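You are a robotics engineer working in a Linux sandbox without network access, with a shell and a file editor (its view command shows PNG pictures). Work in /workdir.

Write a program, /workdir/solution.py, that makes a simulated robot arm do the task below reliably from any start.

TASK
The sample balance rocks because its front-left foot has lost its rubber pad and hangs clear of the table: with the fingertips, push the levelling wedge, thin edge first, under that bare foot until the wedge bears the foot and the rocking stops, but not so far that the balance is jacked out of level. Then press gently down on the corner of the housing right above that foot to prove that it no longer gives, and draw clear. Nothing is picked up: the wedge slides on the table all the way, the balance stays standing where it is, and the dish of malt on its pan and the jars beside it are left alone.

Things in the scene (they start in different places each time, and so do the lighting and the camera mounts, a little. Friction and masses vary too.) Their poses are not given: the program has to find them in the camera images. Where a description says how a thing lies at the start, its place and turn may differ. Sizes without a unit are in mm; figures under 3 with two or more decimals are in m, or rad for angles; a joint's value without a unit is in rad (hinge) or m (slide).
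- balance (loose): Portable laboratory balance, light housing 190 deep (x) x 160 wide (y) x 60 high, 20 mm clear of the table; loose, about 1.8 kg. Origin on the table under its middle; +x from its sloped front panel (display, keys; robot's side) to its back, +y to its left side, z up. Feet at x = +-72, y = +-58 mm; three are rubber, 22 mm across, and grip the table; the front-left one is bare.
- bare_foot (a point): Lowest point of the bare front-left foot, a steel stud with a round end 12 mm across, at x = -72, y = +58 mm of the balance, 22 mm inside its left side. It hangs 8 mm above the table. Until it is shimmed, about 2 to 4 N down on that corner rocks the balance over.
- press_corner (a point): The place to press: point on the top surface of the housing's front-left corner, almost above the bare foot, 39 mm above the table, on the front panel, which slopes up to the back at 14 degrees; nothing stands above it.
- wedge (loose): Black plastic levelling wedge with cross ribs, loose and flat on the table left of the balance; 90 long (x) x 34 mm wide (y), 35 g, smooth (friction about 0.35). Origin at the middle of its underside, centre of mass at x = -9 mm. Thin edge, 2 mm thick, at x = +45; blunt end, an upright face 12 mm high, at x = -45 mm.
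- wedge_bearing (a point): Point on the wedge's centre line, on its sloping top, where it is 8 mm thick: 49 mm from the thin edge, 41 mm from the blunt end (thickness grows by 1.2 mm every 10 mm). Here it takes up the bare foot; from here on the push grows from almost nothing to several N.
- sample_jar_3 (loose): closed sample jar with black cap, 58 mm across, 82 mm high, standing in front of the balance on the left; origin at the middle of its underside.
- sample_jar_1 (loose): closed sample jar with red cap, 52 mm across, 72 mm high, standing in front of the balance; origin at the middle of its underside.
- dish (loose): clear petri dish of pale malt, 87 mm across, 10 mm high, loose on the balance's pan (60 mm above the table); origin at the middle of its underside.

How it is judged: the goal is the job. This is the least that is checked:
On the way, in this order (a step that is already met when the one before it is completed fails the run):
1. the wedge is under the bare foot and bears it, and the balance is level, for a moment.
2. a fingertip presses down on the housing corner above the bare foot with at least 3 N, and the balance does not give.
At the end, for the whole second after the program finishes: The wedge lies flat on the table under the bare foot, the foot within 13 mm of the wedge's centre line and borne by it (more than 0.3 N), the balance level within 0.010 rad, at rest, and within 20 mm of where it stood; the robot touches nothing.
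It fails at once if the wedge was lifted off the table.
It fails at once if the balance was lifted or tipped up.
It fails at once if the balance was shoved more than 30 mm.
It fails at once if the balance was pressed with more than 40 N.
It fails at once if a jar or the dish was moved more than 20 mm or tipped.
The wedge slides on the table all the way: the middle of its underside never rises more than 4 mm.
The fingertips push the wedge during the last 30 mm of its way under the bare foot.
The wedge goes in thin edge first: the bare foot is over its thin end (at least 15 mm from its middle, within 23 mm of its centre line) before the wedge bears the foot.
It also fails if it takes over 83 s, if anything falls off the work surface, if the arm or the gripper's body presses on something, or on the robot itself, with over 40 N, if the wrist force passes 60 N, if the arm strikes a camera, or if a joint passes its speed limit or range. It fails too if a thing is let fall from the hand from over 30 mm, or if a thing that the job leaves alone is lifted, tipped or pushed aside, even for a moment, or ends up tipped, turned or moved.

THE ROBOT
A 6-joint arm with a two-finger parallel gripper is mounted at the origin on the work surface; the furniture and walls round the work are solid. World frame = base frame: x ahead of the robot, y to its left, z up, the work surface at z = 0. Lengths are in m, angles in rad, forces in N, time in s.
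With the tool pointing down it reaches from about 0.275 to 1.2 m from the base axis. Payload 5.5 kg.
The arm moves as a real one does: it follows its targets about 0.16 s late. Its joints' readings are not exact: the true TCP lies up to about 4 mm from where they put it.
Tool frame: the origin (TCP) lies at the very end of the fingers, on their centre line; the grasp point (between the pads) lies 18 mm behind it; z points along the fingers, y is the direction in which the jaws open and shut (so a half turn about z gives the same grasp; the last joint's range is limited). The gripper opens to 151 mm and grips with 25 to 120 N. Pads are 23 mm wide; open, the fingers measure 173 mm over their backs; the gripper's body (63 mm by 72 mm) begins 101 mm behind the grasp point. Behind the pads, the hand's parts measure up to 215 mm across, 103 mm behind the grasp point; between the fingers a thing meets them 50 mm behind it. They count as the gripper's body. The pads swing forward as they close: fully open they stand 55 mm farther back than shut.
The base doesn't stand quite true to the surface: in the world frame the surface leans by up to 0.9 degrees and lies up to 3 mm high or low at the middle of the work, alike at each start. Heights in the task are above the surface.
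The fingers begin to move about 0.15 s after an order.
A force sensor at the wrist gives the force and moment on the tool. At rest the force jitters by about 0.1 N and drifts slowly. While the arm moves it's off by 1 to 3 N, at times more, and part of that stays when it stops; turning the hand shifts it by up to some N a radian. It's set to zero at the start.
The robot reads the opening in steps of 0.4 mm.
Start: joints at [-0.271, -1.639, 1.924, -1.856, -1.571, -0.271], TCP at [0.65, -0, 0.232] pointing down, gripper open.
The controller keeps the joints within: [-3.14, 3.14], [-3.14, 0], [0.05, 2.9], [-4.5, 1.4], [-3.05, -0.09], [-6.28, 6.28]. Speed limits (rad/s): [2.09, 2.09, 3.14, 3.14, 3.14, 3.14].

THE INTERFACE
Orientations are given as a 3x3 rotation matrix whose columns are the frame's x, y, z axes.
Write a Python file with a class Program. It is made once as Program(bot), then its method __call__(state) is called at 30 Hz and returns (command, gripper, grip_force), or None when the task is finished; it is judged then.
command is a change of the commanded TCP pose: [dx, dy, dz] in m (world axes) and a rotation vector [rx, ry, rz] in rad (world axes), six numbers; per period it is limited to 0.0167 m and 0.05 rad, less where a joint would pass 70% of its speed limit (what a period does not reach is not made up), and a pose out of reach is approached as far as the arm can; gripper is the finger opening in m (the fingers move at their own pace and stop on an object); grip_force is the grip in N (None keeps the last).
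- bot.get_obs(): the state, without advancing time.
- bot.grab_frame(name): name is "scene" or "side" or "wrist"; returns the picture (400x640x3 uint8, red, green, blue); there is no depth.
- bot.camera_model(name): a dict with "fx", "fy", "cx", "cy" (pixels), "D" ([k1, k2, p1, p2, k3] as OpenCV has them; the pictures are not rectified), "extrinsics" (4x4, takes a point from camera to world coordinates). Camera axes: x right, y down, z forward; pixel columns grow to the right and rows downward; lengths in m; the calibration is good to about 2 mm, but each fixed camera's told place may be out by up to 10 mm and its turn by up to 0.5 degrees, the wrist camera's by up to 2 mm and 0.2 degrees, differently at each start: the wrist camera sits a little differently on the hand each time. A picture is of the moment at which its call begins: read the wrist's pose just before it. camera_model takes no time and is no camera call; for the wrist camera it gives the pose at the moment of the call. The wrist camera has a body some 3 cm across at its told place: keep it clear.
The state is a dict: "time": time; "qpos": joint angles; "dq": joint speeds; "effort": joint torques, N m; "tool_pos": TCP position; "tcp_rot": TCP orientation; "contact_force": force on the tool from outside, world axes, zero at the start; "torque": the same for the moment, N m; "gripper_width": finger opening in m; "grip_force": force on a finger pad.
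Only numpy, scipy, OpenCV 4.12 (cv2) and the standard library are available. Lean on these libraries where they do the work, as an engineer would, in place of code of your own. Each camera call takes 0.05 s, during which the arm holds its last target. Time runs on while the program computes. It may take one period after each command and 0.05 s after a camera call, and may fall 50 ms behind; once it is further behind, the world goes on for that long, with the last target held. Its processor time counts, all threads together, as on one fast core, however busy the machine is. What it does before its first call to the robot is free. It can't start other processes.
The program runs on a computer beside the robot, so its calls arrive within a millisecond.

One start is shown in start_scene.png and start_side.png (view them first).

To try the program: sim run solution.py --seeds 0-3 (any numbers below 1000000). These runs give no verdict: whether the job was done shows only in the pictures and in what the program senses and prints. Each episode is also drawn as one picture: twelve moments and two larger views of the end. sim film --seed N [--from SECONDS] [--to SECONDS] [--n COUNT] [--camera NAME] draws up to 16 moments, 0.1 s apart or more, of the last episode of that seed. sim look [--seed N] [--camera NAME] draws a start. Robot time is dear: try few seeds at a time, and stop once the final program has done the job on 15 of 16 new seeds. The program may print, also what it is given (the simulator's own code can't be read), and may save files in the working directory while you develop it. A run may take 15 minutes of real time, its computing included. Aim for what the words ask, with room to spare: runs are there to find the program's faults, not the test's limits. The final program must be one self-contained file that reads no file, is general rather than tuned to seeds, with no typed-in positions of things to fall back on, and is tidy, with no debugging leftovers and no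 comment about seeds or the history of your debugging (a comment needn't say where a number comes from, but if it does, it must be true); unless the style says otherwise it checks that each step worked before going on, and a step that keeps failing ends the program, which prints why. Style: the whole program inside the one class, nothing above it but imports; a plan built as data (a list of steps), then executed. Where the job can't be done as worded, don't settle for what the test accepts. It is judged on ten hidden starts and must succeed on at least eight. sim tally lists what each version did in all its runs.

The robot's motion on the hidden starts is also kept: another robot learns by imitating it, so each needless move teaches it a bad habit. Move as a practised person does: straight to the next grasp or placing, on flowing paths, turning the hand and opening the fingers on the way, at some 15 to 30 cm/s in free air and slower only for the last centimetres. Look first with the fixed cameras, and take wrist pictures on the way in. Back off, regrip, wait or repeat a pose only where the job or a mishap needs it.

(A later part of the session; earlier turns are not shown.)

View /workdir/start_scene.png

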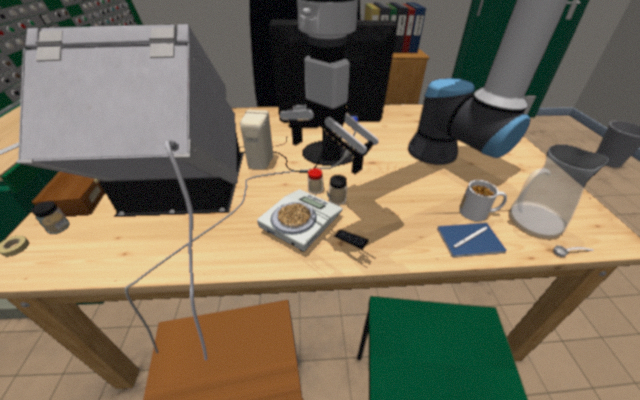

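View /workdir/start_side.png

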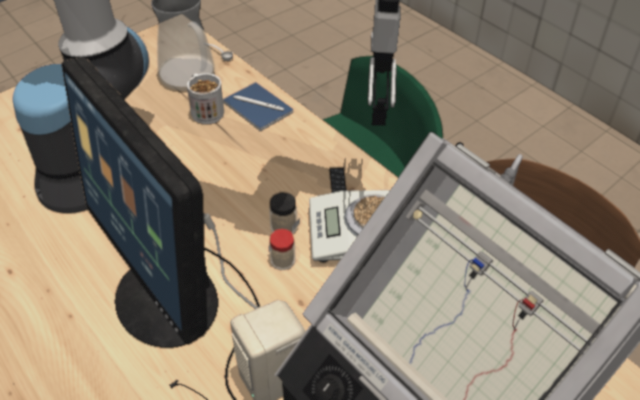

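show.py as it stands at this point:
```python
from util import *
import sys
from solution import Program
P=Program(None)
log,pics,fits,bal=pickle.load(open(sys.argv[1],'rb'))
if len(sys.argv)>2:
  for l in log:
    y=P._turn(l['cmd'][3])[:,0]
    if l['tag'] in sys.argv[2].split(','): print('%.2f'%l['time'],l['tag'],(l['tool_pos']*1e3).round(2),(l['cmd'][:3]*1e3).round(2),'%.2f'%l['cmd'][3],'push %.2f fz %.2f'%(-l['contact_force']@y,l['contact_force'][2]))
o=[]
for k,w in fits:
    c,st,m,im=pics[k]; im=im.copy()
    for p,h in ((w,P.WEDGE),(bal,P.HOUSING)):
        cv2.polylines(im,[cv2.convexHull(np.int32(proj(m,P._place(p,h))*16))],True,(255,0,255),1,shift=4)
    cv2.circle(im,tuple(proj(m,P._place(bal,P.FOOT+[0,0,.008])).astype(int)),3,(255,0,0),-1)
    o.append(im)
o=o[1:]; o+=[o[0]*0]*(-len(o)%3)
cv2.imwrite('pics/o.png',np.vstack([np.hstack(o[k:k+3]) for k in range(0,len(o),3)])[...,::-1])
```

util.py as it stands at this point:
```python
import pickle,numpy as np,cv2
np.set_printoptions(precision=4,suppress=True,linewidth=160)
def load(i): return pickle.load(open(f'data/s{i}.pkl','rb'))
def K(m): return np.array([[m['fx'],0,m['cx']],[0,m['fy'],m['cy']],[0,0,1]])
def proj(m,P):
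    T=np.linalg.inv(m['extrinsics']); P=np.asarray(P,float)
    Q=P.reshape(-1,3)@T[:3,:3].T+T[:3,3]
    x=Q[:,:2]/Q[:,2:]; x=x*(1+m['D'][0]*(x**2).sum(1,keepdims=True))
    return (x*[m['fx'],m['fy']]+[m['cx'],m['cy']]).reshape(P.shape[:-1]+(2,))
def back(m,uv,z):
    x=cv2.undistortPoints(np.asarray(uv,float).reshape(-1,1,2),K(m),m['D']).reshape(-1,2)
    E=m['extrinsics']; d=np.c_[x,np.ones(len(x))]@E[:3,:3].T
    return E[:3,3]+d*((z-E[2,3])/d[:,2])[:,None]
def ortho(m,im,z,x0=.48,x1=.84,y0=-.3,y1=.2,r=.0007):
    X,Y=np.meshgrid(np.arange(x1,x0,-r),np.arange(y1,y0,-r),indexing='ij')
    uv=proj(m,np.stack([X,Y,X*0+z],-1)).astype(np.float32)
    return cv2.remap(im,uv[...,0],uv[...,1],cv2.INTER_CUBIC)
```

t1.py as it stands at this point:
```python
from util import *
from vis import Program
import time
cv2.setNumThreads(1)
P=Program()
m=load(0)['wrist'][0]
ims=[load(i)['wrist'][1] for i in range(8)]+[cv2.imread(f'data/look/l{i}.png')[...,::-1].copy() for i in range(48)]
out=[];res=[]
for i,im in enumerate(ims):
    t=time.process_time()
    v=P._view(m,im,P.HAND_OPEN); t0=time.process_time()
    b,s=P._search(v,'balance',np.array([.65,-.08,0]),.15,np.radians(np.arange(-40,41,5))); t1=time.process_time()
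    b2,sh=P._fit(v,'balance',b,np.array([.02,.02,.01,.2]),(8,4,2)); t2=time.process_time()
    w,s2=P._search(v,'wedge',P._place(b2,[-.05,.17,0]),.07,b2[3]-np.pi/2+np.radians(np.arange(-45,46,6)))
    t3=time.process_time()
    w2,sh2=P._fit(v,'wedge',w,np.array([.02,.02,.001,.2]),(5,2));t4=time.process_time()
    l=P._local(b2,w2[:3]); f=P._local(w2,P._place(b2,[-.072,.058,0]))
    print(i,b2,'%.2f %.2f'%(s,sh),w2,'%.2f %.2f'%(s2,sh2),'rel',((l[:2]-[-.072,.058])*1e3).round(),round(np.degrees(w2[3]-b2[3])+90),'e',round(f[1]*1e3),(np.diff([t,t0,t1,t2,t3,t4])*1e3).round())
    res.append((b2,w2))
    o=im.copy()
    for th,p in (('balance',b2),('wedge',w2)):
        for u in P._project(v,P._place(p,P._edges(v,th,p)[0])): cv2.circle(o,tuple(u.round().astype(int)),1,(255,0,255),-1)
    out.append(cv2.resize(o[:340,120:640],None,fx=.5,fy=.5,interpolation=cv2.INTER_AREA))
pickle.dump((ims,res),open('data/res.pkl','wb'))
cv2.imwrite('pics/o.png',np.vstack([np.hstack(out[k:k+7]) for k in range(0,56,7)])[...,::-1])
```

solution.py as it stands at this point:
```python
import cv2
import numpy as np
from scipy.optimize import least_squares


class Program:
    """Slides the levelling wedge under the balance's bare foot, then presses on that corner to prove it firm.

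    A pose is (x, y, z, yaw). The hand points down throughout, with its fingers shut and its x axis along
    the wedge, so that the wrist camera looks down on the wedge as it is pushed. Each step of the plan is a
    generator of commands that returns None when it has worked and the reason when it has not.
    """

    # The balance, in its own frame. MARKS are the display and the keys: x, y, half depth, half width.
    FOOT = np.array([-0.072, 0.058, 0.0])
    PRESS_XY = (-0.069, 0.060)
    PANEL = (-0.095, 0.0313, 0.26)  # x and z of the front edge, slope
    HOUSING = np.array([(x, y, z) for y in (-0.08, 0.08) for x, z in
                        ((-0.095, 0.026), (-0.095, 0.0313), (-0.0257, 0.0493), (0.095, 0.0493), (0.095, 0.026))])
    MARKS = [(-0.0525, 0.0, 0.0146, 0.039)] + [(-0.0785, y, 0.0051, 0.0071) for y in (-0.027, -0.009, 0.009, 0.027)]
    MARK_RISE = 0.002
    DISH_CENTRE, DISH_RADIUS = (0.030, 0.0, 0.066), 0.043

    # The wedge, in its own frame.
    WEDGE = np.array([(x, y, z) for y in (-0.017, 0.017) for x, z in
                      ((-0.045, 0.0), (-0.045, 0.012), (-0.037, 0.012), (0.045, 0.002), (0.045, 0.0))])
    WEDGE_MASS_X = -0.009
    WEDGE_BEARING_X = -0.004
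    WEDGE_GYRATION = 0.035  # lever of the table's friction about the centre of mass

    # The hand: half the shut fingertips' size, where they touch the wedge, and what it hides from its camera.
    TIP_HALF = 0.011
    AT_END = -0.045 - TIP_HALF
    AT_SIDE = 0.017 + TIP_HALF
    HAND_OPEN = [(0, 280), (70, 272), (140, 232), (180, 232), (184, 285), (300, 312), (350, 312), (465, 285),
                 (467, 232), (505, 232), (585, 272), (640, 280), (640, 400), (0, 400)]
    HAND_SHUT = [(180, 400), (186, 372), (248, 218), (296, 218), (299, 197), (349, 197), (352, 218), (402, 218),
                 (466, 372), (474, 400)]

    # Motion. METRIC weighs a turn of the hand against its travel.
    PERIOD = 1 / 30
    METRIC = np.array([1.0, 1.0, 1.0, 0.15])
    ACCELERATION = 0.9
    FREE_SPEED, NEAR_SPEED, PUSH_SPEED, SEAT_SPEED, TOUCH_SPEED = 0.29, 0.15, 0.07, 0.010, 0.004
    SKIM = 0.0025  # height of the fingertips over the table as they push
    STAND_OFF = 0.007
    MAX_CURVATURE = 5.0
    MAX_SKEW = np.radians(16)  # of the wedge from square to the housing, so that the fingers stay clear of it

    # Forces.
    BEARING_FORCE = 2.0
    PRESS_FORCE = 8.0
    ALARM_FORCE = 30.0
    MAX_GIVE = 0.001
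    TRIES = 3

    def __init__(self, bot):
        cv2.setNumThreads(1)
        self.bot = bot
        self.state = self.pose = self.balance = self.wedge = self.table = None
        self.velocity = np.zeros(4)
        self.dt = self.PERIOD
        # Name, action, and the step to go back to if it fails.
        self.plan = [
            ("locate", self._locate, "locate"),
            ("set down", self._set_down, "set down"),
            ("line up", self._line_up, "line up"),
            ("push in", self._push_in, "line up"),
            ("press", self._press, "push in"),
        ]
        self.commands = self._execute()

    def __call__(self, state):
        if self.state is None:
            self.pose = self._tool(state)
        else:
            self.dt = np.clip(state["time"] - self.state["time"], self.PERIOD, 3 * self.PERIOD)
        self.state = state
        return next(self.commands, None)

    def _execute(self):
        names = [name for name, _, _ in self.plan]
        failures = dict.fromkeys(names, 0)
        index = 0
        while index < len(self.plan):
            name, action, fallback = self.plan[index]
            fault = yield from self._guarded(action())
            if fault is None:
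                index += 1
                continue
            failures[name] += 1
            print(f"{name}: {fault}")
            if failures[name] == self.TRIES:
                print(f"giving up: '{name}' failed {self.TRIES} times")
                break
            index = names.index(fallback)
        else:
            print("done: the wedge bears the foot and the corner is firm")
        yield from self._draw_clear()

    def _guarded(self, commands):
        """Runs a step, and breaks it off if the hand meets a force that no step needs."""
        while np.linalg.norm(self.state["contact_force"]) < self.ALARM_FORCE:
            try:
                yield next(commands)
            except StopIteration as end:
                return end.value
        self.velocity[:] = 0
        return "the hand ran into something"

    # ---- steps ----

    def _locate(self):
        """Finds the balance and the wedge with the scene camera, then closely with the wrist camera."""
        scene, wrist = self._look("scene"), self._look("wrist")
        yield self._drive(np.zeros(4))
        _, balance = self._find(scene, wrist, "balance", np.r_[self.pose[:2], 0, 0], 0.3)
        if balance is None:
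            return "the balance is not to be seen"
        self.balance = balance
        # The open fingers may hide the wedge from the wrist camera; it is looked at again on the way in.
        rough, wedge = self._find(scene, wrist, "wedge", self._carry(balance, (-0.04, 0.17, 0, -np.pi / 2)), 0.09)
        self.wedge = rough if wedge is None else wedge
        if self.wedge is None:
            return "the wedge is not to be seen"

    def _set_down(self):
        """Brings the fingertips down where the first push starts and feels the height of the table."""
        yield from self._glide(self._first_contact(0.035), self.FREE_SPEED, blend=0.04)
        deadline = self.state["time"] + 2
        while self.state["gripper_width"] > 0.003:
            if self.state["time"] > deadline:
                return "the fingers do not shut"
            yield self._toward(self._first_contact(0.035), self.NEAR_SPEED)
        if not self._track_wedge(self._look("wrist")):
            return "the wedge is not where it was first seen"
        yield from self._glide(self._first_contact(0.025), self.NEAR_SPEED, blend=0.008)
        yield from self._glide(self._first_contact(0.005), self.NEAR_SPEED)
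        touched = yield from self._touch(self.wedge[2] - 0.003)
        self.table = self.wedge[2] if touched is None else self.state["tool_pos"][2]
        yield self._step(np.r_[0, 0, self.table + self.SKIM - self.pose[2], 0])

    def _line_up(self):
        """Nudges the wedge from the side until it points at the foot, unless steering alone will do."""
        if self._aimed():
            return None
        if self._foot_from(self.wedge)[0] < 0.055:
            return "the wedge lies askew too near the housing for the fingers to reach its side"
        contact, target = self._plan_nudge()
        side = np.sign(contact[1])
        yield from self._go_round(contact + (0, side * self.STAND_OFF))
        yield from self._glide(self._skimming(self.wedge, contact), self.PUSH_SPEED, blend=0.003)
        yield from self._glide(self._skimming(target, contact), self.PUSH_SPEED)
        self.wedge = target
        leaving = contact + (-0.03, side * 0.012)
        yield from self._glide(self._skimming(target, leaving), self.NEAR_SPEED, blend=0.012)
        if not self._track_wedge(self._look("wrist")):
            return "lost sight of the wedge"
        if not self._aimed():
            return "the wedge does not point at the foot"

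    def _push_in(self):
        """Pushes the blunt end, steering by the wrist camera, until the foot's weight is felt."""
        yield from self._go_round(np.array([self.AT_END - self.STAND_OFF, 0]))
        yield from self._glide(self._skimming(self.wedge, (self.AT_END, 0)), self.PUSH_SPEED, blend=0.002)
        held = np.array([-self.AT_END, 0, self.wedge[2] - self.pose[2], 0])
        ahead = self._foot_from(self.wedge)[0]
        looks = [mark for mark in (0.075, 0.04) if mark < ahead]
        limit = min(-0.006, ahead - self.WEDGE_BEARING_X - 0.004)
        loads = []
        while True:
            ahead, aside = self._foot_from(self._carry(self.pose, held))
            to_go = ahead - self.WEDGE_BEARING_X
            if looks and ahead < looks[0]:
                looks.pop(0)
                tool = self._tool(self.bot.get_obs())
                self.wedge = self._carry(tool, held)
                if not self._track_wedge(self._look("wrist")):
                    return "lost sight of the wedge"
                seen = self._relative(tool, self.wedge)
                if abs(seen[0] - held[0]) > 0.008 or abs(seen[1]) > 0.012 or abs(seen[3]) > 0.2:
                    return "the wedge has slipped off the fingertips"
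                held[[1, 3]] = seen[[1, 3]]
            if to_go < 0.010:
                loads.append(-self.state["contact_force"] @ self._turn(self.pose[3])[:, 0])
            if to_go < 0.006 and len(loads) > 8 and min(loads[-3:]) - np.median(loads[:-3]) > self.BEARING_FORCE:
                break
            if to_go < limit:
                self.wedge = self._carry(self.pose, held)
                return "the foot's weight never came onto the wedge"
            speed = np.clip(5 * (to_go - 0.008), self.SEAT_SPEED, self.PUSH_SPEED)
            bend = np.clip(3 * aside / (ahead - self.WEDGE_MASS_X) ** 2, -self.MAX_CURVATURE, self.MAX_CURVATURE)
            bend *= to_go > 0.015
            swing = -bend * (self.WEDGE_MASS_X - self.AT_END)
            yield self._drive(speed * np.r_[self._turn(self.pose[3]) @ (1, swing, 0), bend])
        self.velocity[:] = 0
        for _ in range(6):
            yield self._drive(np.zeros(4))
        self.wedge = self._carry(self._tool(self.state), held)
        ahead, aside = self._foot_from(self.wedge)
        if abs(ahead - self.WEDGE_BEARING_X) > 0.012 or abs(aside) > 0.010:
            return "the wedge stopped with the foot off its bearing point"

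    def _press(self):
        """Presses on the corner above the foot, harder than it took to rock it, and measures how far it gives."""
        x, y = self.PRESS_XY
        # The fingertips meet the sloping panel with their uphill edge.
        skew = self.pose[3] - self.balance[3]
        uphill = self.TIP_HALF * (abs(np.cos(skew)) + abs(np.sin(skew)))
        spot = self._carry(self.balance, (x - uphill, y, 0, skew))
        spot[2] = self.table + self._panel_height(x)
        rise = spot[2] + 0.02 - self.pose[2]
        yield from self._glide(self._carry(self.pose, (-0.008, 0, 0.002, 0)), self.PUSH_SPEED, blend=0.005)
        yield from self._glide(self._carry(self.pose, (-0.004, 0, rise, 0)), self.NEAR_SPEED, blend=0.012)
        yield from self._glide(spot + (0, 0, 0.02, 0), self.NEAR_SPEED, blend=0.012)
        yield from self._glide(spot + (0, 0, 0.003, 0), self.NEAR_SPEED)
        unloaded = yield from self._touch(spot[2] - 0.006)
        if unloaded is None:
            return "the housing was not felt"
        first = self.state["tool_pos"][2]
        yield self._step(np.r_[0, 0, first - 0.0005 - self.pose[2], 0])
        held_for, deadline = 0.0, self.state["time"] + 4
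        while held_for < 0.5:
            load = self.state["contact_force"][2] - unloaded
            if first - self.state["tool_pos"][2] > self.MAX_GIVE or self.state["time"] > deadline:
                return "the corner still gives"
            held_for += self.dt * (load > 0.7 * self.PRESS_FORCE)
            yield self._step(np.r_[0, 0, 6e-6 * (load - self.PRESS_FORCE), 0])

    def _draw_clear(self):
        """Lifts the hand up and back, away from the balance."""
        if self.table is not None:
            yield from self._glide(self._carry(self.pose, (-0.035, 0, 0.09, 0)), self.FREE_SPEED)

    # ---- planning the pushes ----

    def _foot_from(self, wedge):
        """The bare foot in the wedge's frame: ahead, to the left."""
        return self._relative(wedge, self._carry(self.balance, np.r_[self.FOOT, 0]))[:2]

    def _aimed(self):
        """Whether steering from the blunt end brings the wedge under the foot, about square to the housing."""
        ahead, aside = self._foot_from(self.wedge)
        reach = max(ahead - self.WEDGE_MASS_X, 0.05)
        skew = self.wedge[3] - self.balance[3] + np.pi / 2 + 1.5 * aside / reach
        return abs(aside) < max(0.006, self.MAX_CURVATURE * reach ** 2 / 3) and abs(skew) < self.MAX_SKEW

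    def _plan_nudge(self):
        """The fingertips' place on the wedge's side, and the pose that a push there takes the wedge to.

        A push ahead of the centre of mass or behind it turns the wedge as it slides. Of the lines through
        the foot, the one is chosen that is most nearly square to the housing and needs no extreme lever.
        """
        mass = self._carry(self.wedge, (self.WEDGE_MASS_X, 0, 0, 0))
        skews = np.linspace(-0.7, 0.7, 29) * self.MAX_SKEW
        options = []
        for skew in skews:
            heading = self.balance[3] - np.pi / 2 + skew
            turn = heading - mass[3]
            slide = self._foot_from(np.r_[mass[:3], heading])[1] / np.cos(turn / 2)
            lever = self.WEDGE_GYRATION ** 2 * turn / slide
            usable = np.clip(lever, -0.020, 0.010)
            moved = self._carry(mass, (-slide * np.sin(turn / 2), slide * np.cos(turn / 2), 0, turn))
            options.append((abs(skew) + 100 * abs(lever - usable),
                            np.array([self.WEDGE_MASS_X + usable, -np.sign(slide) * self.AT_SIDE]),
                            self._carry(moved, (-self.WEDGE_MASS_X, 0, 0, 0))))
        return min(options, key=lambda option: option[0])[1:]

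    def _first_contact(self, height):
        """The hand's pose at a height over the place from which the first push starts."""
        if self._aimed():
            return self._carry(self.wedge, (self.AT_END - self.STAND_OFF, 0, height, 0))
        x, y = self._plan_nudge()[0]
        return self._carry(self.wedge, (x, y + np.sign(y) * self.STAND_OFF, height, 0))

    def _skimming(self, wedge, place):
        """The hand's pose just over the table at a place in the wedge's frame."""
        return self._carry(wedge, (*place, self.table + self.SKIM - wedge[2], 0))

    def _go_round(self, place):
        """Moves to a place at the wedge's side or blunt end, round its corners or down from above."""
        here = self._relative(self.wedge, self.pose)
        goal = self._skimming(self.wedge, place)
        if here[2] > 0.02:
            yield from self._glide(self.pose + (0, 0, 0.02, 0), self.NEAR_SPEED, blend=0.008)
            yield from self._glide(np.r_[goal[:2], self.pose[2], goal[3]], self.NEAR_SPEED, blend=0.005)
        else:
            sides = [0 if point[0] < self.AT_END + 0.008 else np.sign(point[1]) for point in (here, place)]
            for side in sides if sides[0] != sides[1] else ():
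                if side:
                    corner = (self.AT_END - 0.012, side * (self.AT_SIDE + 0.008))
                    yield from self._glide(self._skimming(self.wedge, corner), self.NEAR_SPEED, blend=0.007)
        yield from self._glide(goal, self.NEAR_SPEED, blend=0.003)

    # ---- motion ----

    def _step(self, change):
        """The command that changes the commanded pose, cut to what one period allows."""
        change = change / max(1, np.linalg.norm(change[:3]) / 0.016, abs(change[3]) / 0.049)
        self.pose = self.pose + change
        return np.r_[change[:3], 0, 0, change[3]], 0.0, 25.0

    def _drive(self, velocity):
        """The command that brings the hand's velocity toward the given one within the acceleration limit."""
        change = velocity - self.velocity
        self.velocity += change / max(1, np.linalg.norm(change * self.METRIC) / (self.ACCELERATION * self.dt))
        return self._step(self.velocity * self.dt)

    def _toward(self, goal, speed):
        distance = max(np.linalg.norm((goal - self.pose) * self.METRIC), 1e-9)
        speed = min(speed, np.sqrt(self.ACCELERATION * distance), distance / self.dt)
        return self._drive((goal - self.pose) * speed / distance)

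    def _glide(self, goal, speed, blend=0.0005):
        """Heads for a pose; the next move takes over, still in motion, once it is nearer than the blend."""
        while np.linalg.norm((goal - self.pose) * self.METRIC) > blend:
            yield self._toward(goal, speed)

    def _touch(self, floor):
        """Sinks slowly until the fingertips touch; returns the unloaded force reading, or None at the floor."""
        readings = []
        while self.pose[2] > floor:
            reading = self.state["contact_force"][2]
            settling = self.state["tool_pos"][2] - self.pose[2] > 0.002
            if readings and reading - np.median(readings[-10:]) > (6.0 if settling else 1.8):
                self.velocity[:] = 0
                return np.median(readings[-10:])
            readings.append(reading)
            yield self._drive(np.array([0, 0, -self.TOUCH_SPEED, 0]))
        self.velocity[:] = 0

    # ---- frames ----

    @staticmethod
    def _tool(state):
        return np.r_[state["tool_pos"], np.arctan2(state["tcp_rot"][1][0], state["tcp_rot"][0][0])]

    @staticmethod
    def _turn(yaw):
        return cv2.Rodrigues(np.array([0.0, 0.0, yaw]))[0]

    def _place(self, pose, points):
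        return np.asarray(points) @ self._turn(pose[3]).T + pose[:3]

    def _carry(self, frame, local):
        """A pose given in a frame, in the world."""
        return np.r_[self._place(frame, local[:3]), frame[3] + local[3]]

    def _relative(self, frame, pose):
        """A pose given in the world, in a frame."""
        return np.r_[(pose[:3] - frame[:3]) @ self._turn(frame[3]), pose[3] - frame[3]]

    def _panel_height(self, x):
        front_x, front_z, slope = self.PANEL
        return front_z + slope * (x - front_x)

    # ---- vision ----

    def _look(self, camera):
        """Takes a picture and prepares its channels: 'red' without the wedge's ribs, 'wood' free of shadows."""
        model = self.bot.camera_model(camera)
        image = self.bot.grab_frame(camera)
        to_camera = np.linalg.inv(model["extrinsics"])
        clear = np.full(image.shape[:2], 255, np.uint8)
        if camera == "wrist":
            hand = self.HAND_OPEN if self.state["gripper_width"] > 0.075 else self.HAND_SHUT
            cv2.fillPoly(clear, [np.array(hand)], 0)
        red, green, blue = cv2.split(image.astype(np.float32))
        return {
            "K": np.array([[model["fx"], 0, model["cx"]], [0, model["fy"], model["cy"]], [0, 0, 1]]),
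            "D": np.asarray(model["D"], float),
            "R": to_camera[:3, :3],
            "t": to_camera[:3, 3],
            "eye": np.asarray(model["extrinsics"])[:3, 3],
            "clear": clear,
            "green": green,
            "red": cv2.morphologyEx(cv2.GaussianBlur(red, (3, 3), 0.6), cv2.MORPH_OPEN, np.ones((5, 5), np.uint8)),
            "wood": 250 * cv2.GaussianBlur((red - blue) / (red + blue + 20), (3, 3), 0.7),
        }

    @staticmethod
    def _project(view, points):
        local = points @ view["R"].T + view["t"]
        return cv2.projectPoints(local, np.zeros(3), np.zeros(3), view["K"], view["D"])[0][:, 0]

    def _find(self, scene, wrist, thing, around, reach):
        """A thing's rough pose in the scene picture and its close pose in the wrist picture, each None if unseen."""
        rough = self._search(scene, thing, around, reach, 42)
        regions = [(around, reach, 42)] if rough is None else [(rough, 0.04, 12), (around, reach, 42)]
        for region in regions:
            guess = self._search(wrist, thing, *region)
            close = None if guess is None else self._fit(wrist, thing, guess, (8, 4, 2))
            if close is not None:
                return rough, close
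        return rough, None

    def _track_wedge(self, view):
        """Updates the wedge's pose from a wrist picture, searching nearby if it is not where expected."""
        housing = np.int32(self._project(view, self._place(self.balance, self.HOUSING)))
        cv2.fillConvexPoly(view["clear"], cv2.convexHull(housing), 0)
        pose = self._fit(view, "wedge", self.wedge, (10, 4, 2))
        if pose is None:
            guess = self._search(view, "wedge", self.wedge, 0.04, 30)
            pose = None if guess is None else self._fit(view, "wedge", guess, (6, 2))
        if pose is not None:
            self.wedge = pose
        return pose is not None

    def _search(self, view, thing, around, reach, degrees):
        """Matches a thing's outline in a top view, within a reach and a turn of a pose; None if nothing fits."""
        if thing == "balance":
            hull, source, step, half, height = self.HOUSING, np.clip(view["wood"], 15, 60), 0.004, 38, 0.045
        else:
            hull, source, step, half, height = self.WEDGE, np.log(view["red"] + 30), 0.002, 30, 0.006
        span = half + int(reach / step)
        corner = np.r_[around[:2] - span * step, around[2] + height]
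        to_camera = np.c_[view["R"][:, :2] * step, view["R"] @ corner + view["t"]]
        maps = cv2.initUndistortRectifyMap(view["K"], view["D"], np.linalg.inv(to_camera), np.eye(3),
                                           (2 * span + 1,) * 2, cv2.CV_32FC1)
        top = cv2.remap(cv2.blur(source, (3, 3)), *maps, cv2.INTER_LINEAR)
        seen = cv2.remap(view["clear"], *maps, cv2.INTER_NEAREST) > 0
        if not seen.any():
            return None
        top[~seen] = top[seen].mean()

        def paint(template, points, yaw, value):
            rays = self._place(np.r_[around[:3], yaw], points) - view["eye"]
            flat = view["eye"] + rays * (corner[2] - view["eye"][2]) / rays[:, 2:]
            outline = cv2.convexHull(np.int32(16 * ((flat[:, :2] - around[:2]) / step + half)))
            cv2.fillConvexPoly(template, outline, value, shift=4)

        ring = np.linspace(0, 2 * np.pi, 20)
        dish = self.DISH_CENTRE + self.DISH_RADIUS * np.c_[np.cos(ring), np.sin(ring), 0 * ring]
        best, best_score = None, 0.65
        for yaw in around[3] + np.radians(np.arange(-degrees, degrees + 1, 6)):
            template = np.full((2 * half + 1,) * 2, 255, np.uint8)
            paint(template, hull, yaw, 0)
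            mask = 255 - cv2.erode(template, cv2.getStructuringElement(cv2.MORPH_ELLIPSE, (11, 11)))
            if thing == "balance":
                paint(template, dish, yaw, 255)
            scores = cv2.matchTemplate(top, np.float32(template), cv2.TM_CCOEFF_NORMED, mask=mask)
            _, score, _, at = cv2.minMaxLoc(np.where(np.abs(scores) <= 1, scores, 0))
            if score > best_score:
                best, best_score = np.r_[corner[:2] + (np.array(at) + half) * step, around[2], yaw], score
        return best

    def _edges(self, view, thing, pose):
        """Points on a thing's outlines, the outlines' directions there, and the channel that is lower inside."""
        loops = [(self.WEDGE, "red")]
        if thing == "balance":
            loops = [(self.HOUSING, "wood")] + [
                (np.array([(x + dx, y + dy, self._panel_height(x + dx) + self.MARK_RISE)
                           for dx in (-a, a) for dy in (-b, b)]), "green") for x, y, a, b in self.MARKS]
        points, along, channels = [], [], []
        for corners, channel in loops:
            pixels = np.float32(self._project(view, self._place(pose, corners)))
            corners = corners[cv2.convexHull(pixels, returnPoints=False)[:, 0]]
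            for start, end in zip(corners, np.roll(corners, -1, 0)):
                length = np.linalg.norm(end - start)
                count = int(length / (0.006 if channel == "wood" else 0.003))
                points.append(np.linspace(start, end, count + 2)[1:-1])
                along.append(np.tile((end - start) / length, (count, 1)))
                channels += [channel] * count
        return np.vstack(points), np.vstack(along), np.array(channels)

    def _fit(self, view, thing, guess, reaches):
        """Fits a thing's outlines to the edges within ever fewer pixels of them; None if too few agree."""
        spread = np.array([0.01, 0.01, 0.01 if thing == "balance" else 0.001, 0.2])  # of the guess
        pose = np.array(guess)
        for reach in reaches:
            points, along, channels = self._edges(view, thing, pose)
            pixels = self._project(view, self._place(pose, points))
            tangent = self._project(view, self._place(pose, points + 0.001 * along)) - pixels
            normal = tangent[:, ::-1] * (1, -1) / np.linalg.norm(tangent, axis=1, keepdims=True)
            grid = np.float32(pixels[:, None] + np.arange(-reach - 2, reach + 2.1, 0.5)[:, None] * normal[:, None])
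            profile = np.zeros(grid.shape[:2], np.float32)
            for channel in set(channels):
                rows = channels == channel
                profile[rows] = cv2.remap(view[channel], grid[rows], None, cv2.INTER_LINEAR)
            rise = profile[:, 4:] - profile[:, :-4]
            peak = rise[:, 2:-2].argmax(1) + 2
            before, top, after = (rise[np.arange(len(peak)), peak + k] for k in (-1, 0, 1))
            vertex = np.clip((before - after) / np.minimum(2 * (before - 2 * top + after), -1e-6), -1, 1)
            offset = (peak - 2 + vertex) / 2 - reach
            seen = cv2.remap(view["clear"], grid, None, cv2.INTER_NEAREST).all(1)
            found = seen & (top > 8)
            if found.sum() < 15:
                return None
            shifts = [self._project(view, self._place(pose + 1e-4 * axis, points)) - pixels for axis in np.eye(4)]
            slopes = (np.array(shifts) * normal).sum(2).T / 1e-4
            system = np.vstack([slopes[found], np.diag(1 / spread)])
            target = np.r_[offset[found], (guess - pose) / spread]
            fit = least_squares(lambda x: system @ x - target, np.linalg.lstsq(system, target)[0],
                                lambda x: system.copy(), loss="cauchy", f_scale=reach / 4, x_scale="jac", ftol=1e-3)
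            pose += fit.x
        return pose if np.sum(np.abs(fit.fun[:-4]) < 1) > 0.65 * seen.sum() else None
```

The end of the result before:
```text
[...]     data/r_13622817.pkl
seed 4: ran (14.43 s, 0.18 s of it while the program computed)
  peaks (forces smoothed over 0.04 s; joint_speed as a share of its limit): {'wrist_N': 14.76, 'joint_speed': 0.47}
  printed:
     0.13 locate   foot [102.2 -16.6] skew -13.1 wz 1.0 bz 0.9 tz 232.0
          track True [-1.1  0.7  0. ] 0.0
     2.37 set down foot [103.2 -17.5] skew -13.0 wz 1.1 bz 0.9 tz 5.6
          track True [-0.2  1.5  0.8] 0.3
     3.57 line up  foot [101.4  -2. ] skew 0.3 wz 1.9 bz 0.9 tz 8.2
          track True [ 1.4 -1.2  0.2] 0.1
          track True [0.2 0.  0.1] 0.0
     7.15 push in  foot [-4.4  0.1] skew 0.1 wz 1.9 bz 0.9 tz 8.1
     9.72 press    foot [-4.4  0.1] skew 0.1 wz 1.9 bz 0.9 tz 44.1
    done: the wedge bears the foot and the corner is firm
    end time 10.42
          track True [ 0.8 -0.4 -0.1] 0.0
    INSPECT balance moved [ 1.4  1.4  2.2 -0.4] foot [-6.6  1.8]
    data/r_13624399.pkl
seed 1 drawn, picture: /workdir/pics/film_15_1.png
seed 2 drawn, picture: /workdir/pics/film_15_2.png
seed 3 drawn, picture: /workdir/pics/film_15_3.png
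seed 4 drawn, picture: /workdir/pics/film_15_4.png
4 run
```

```bash
cd /workdir; python3 show.py data/r_13624403.pkl "line up,push in" | awk 'NR<70 && NR%2==0'; python3 - <<'E'
from util import *
import glob
from solution import Program
P=Program(None)
for f in sorted(glob.glob('data/r_*.pkl')):
    log,pics,fits,bal=pickle.load(open(f,'rb'))
    L=[l for l in log if l['tag']=='push in'][-42:]
    F=np.array([-l['contact_force']@P._turn(l['cmd'][3])[:,0] for l in L]); print(f,(F-np.median(F[:15])).round(1)[::2])
    L=[l for l in log if l['tag']=='press' ]; F=np.array([l['contact_force'][2] for l in L]);k=np.argmax(F>3.5); print('  press',(F-np.median(F[k-12:k-3])).round(1)[k-4:k+40:2], 'give',(L[k-2]['tool_pos'][2]-min(l['tool_pos'][2] for l in L[k:]))*1e3)
E
```

View /workdir/pics/o.png

```text
2.77 line up [565.93 152.02   6.51] [562.94 151.22   8.95] -1.31 push 2.35 fz 1.98
2.83 line up [565.52 151.84   7.3 ] [558.85 150.17   8.95] -1.30 push 1.87 fz 0.14
2.90 line up [564.02 151.44   8.16] [554.51 149.11   8.95] -1.29 push 2.19 fz 0.18
2.97 line up [561.22 150.72   8.62] [550.17 148.06   8.95] -1.28 push 2.00 fz 0.34
3.03 line up [557.56 149.83   8.82] [545.84 147.     8.95] -1.27 push 1.34 fz 0.09
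3.10 line up [553.53 148.85   8.91] [541.5  145.95   8.95] -1.26 push 1.63 fz -0.41
3.17 line up [549.33 147.83   8.95] [537.16 144.89   8.95] -1.25 push 1.96 fz 0.13
3.23 line up [545.04 146.79   8.96] [532.89 143.85   8.95] -1.25 push 2.05 fz -1.09
3.30 line up [540.72 145.74   8.96] [530.32 143.23   8.95] -1.24 push 2.29 fz -0.50
3.37 line up [536.67 144.75   9.  ] [529.03 145.65   8.95] -1.24 push 1.97 fz -0.62
3.43 line up [533.35 144.3    8.96] [528.89 151.89   8.95] -1.24 push 1.06 fz 0.61
3.50 line up [531.12 145.59   8.95] [529.93 160.76   8.95] -1.24 push 1.08 fz -0.46
3.57 push in [530.09 149.49   8.94] [530.07 168.89   8.95] -1.24 push 1.10 fz -1.30
3.68 push in [530.17 159.2    8.98] [525.36 185.19   8.95] -1.23 push 1.26 fz -1.35
3.75 push in [529.48 166.6    9.01] [523.31 192.29   8.95] -1.23 push 0.48 fz -0.07
3.82 push in [527.5  176.1    8.98] [521.04 197.09   8.95] -1.22 push 1.96 fz -0.48
3.88 push in [525.32 184.58   8.96] [516.31 198.74   8.95] -1.22 push 2.37 fz -0.46
3.95 push in [522.77 190.99   8.98] [509.52 196.95   8.95] -1.22 push 2.71 fz -2.38
4.02 push in [519.01 194.76   9.01] [501.83 192.15   8.95] -1.22 push 3.22 fz -0.74
4.08 push in [513.6  195.44   8.97] [495.72 188.     8.95] -1.22 push 2.72 fz -0.10
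4.15 push in [507.32 193.6    9.01] [491.41 185.07   8.95] -1.22 push 1.73 fz 0.67
4.22 push in [501.17 190.66   9.  ] [489.32 182.51   8.95] -1.22 push 1.26 fz -0.01
4.28 push in [496.06 187.71   8.98] [490.4  178.66   8.95] -1.22 push 2.29 fz -0.18
4.35 push in [492.83 184.72   9.  ] [491.9  175.19   8.95] -1.23 push 1.95 fz 0.46
4.42 push in [491.54 181.51   8.95] [493.71 170.88   8.95] -1.23 push 1.76 fz 0.31
4.48 push in [491.78 177.99   8.95] [495.49 166.56   8.95] -1.24 push 2.30 fz 0.40
4.55 push in [492.85 174.1    8.96] [497.23 162.22   8.95] -1.24 push 1.73 fz 0.78
4.62 push in [494.31 169.99   8.96] [498.95 157.86   8.95] -1.25 push 1.90 fz 0.48
4.68 push in [495.92 165.75   8.96] [500.63 153.51   8.95] -1.25 push 0.99 fz -0.44
4.80 push in [498.52 159.09   8.96] [503.41 145.82   8.95] -1.26 push 2.00 fz 0.59
4.87 push in [499.99 155.11   8.94] [504.97 141.42   8.95] -1.26 push 2.41 fz 0.03
4.93 push in [501.81 150.25   8.95] [506.51 137.01   8.95] -1.26 push 1.77 fz -0.03
5.00 push in [503.55 145.48   8.95] [508.03 132.59   8.95] -1.26 push 1.38 fz 0.80
5.07 push in [505.18 140.87   8.95] [509.54 128.17   8.95] -1.26 push 1.87 fz 0.12
data/r_13507529.pkl [ 0.2 -0.5 -0.5 -0.2  0.   0.1 -0.3  0.1  0.3  0.3  0.1  0.2  0.6  0.2  0.3  1.   1.6  2.3  2.9  3.6  3.7]
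  press [-0.2  1.7  4.7  4.9  3.6  3.3  3.4  3.3  4.1  4.3  4.8  5.1  5.4  5.7  5.9  6.3  6.6  6.8  6.9  7.   7.3  7.2] give 0.24831015646394755
data/r_13622817.pkl [-0.2 -0.   0.   0.2  0.6  0.  -0.1 -0.6 -0.1 -0.3  0.   0.  -0.1 -0.  -0.1  0.3  1.   2.2  2.9  4.3  4.9]
  press [-0.2  1.3  3.9  5.2  5.9  6.4  6.7  7.1  7.2  7.4  7.6  7.5  7.7  2.4 -1.8 -1.8 -2.1 -1.8  1.3  0.4  1.6  1. ] give 0.4051439326367978
data/r_13624399.pkl [ 0.  -0.6 -0.3 -0.1  0.2  0.3  0.3  0.4  0.  -0.2 -0.2  0.1  0.1  0.4  0.1  0.7  1.7  2.4  3.4  4.   4.7]
  press [ 0.   0.5  3.5  6.5  7.1  7.8  7.8  8.1  8.2  8.3  8.2  8.2  2.2 -0.3 -1.2 -1.6 -1.4 -0.1  1.4  0.  -0.9] give 0.3966705170497034
data/r_13624403.pkl [-0.6  0.   0.3 -0.  -0.   0.1 -0.3  0.3  0.  -0.4 -0.2 -0.  -0.   0.2 -0.   0.5  1.6  2.   2.3  3.5  4.1]
  press [-0.2  1.3  4.7  6.9  7.4  7.9  8.   8.2  8.1  8.1  8.3  7.1 -0.5 -1.1 -1.2 -2.  -0.5 -1.2 -0.9  1.  -0.6] give 0.29415230380128166
data/r_13625635.pkl [-1.2  0.   0.2  0.2 -0.1  0.2  0.1  0.2  0.2  0.3 -0.1  0.5  0.1  0.2  0.4  0.7  1.1  2.4  3.4  3.8  4.8]
  press [ 0.2  1.5  5.   6.8  7.1  7.7  7.7  7.8  7.9  8.   8.   6.8 -1.  -0.6 -1.7  0.4 -0.1  0.   0.2  0.5 -0.2] give 0.2663502605679824
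```

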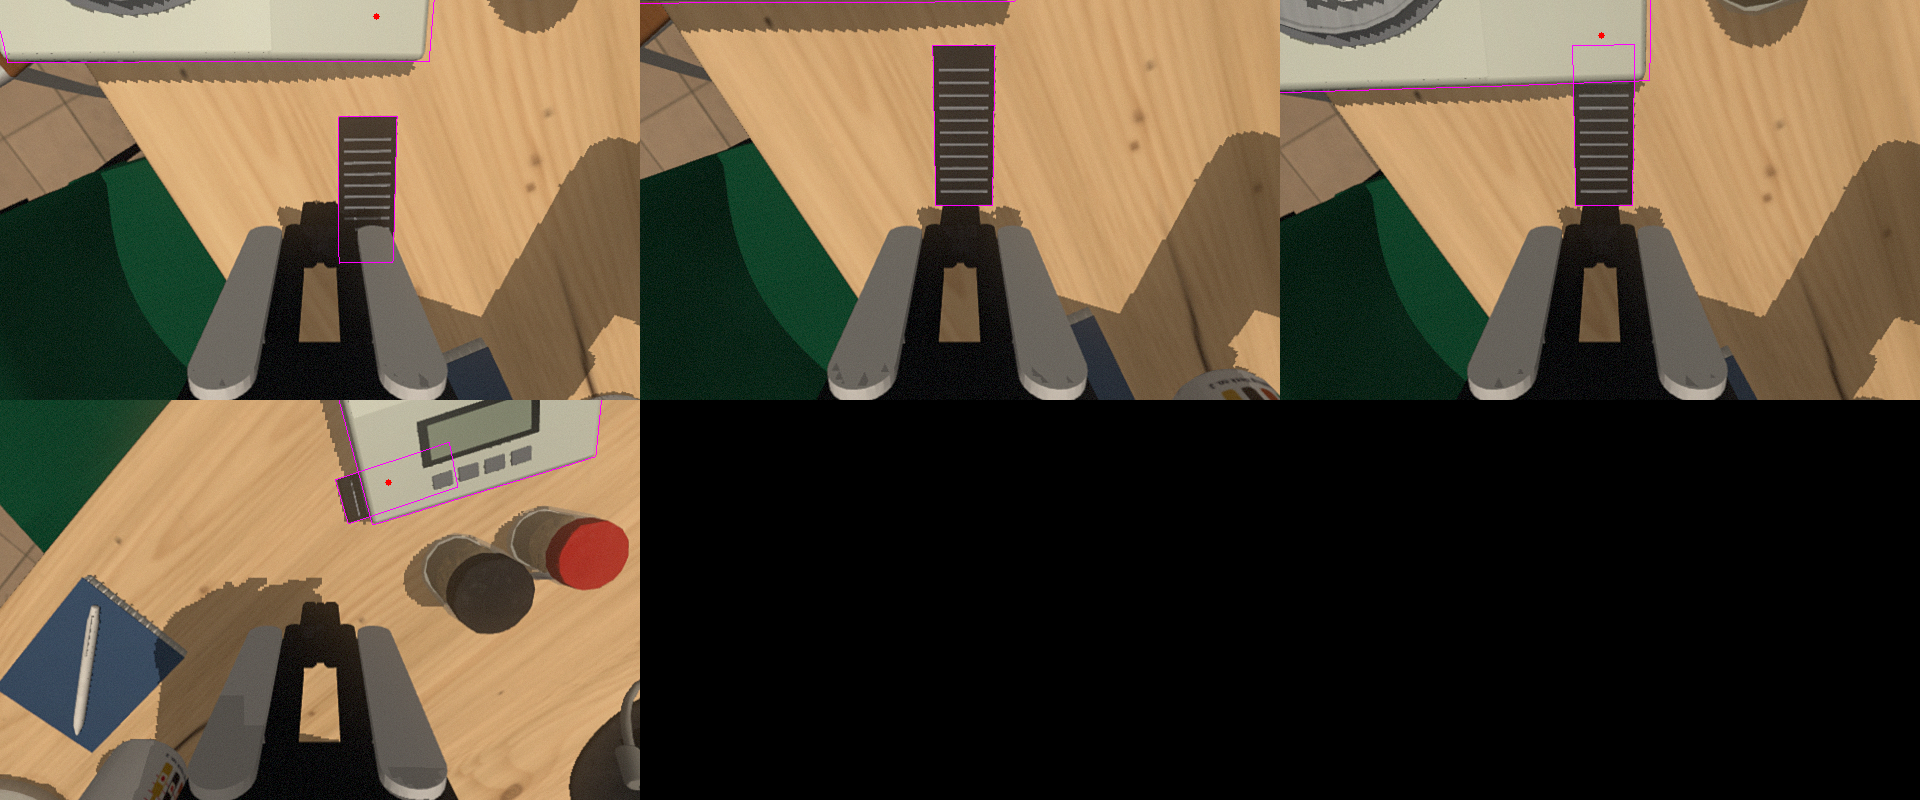

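```bash
cd /workdir; python3 - <<'E'
s=open('/workdir/solution.py').read()
def rep(a,b):
    global s
    assert s.count(a)==1,a
    s=s.replace(a,b)
rep("STAND_OFF = 0.007","STAND_OFF = 0.009")
rep("limit = min(-0.006,","limit = min(-0.008,")
rep("self._first_contact(0.005)","self._first_contact(0.006)")
open('/workdir/solution.py','w').write(s)
E
mkdir -p data/old; mv pics/look_* data/old/; seq 200 279 | xargs -P4 -I{} sim look --seed {} --camera wrist | awk '{print $2}' > data/new.txt; i=48; for f in $(cat data/new.txt); do cp $f data/look/l$i.png; i=$((i+1)); done
cat > t3.py <<'E'
from util import *
import solution
src=open('solution.py').read().replace("        return pose if np.sum","        self.share=np.sum(np.abs(fit.fun[:-4]) < 1)/seen.sum()\n        return pose if np.sum").replace("        return best\n","        self.score=best_score\n        return best\n")
g={};exec(src,g)
m=load(0)['wrist'][0]
class B:
    def camera_model(s,c): return m
    def grab_frame(s,c): return s.im
b=B();P=g['Program'](b);P.state={'gripper_width':.15}
R=[];pts=[]
for i in range(128):
    b.im=cv2.imread(f'data/look/l{i}.png')[...,::-1].copy(); v=P._look('wrist')
    q=P._search(v,'balance',np.array([.65,0,0,0]),.3,42); s1=P.score; P.balance=P._fit(v,'balance',q,(8,4,2)); h1=P.share
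    q=P._search(v,'wedge',P._carry(P.balance,(-.04,.17,0,-np.pi/2)),.09,42); s2=P.score
    P.wedge=None if q is None else P._fit(v,'wedge',q,(8,4,2))
    if P.wedge is None: print(i,'no wedge',s2); continue
    l=P._relative(P.balance,P.wedge); a=P._aimed(); c,t=P._plan_nudge()
    R.append([s1,h1,s2,P.share,l[0],l[1],np.degrees(l[3])+90,P.balance[3],a,c[0],c[1],np.degrees(t[3]-P.balance[3])+90,P._foot_from(t)[0]])
    w=P.wedge if a else t
    pts+=[P._first_contact(0)[:2],P._carry(w,(-.068,0 if a else .036,0,0))[:2],P._carry(w,(-.068,0,0,0))[:2]]
R=np.array(R);print(R.min(0),R.max(0),R.mean(0),sep='\n')
im=ortho(*load(0)['scene'],0.004,.2,.8,-.2,.45,.0007)
for x,y in pts: cv2.circle(im,(int((.45-y)/.0007),int((.8-x)/.0007)),2,(255,0,0),-1)
cv2.imwrite('pics/o.png',im[...,::-1])
E
python3 t3.py
```

View /workdir/pics/o.png

```text
15 no wedge 0.65
[  0.7115   0.9355   0.7698   0.8353  -0.0599   0.1445 -19.3701   0.0054   0.      -0.0261   0.028    0.       0.0802]
[ 0.9559  1.      0.9504  1.     -0.0155  0.1686 19.6512  0.3463  1.      0.001   0.028   6.4     0.116 ]
[ 0.876   0.973   0.899   0.9899 -0.0369  0.1564  1.4957  0.1695  0.1496 -0.0084  0.028   0.4976  0.0977]
```

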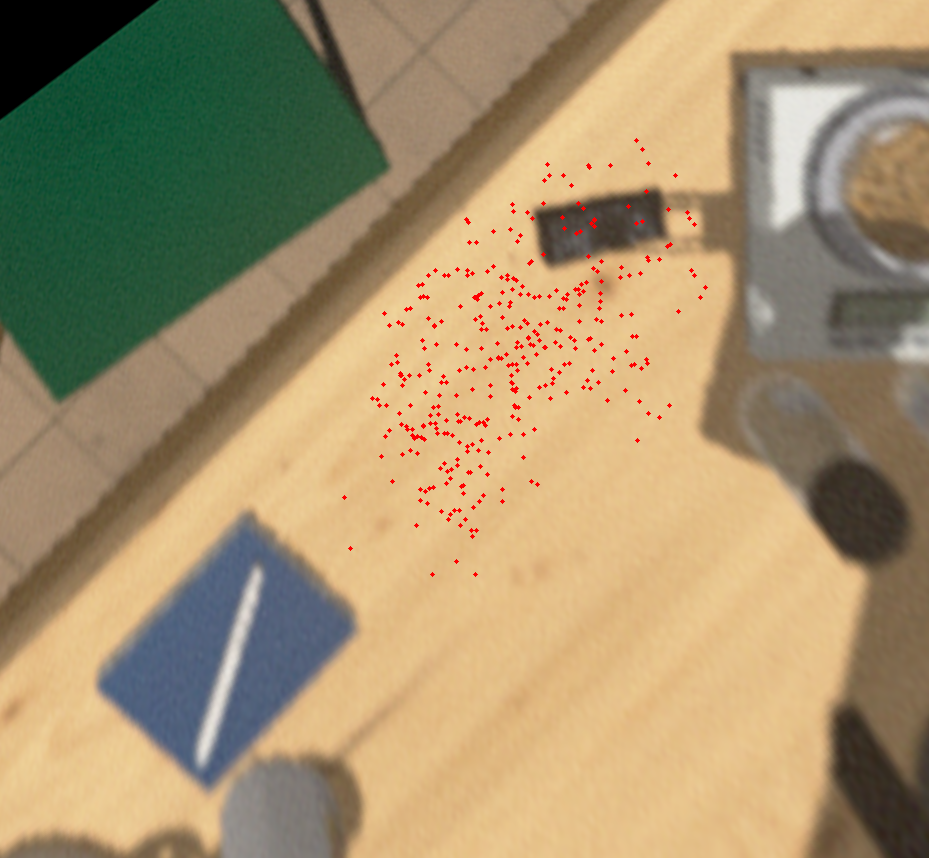

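```bash
cd /workdir; python3 - <<'E'
s=open('/workdir/solution.py').read()
def rep(a,b):
    global s
    assert s.count(a)==1,a
    s=s.replace(a,b)
a=s.index('        _, balance = self._find'); b=s.index('    def _set_down')
s=s[:a]+'''        rough_balance, self.balance = self._find(scene, wrist, "balance", np.r_[self.pose[:2], 0, 0], 0.3)
        if self.balance is None:
            return "the balance is not to be seen"
        beside = self._carry(self.balance, (-0.04, 0.17, 0, -np.pi / 2))
        rough_wedge, self.wedge = self._find(scene, wrist, "wedge", beside, 0.09)
        if self.wedge is None:
            if rough_wedge is None or rough_balance is None:
                return "the wedge is not to be seen"
            # The open fingers hide it: the scene camera's place, less that camera's error at the balance,
            # serves until the wrist camera sees it on the way in.
            self.wedge = rough_wedge + np.r_[(self.balance - rough_balance)[:2], 0, 0]

'''+s[b:]
rep("        if self.table is not None:\n","        if self.wedge is not None:\n")
rep("best, best_score = None, 0.65","best, best_score = None, 0.5 if thing == \"balance\" else 0.65")
open('/workdir/solution.py','w').write(s)
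E
cat solution.py devtail.txt > dev.py
cat dev.py - > inj.py <<'E'
Dev=Program
class Program(Dev):
    n=0;k=0
    def _push_in(s):
        s.n+=1; s.BEARING_FORCE=-5 if s.n==1 else 2.0
        return (yield from super()._push_in())
    def _line_up(s):
        s.k+=1
        if s.k==1: s.wedge=s._carry(s.wedge,(0,-.03,0,0)); s.STAND_OFF=.039
        else: s.STAND_OFF=.009
        if s.k==1: s.balance=s._carry(s.balance,(.04,0,0,0)); s.wedge=s._carry(s.wedge,(0,.03,0,0)); s.STAND_OFF=.009; p=s._plan_nudge(); s.balance=s._carry(s.balance,(-.04,0,0,0)); s._plan_nudge=lambda:p
        r=yield from super()._line_up()
        if s.k==1: del s._plan_nudge
        return r
E
sim run dev.py --seeds 115; sim run inj.py --seeds 0
```

```text
seed 115: ran (12.94 s, 0.21 s of it while the program computed)
  peaks (forces smoothed over 0.04 s; joint_speed as a share of its limit): {'wrist_N': 14.05, 'joint_speed': 0.47}
  printed:
     0.13 locate   foot [91.1  1.6] skew -6.0 wz -0.2 bz -0.2 tz 232.0
          track True [ 2.   5.3 -0. ] 2.4
     2.49 set down foot [88.9 -7.4] skew -3.6 wz -0.3 bz -0.2 tz 5.5
     2.49 line up  foot [88.9 -7.4] skew -3.6 wz -0.3 bz -0.2 tz 5.5
          track True [2.2 0.3 1.4] 0.0
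          track True [4.5 0.  0.5] 0.0
     5.49 push in  foot [-6.1 -0. ] skew -10.1 wz -0.3 bz -0.2 tz 8.0
     8.09 press    foot [-6.1 -0. ] skew -10.1 wz -0.3 bz -0.2 tz 43.8
    done: the wedge bears the foot and the corner is firm
    end time 8.79
          track True [1.3 0.4 0. ] 0.4
    INSPECT balance moved [ 1.7 -0.6  2.4  2.2] foot [-7.   1.3]
    data/r_13811852.pkl
seed 115 drawn, picture: /workdir/pics/film_16_115.png
1 run
seed 0: ran (15.9 s, 0.2 s of it while the program computed)
  peaks (forces smoothed over 0.04 s; joint_speed as a share of its limit): {'wrist_N': 7.83, 'joint_speed': 0.47}
  printed:
     0.13 locate   foot [ 99.6 -65.4] skew 9.2 wz 3.4 bz 3.4 tz 232.0
          track True [-1.9  1.4 -0.1] -0.1
     2.82 set down foot [101.7 -66.7] skew 9.1 wz 3.3 bz 3.4 tz 6.2
          track True [-1.1  0.7  0.4] 0.8
     3.62 line up  foot [107.8 -42.2] skew 4.0 wz 3.7 bz 3.4 tz 8.8
    line up: the wedge does not point at the foot
          track True [-0.4  0.8  0.2] 1.1
     4.87 line up  foot [109.6  -2.9] skew 1.1 wz 3.8 bz 3.4 tz 8.8
          track True [ 0.2 -0.3  0.1] 0.1
          track True [-1. -0. -0.] -0.0
     7.98 push in  foot [2. 0.] skew -0.5 wz 3.8 bz 3.4 tz 8.8
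    11.18 press    foot [2. 0.] skew -0.5 wz 3.8 bz 3.4 tz 43.6
    done: the wedge bears the foot and the corner is firm
    end time 11.88
          track True [ 1.  -0.9  0. ] 0.3
    INSPECT balance moved [ 1.1  1.2  1.8 -0. ] foot [-0.3  2. ]
    data/r_13836255.pkl
seed 0 drawn, picture: /workdir/pics/film_17_0.png
1 run
```

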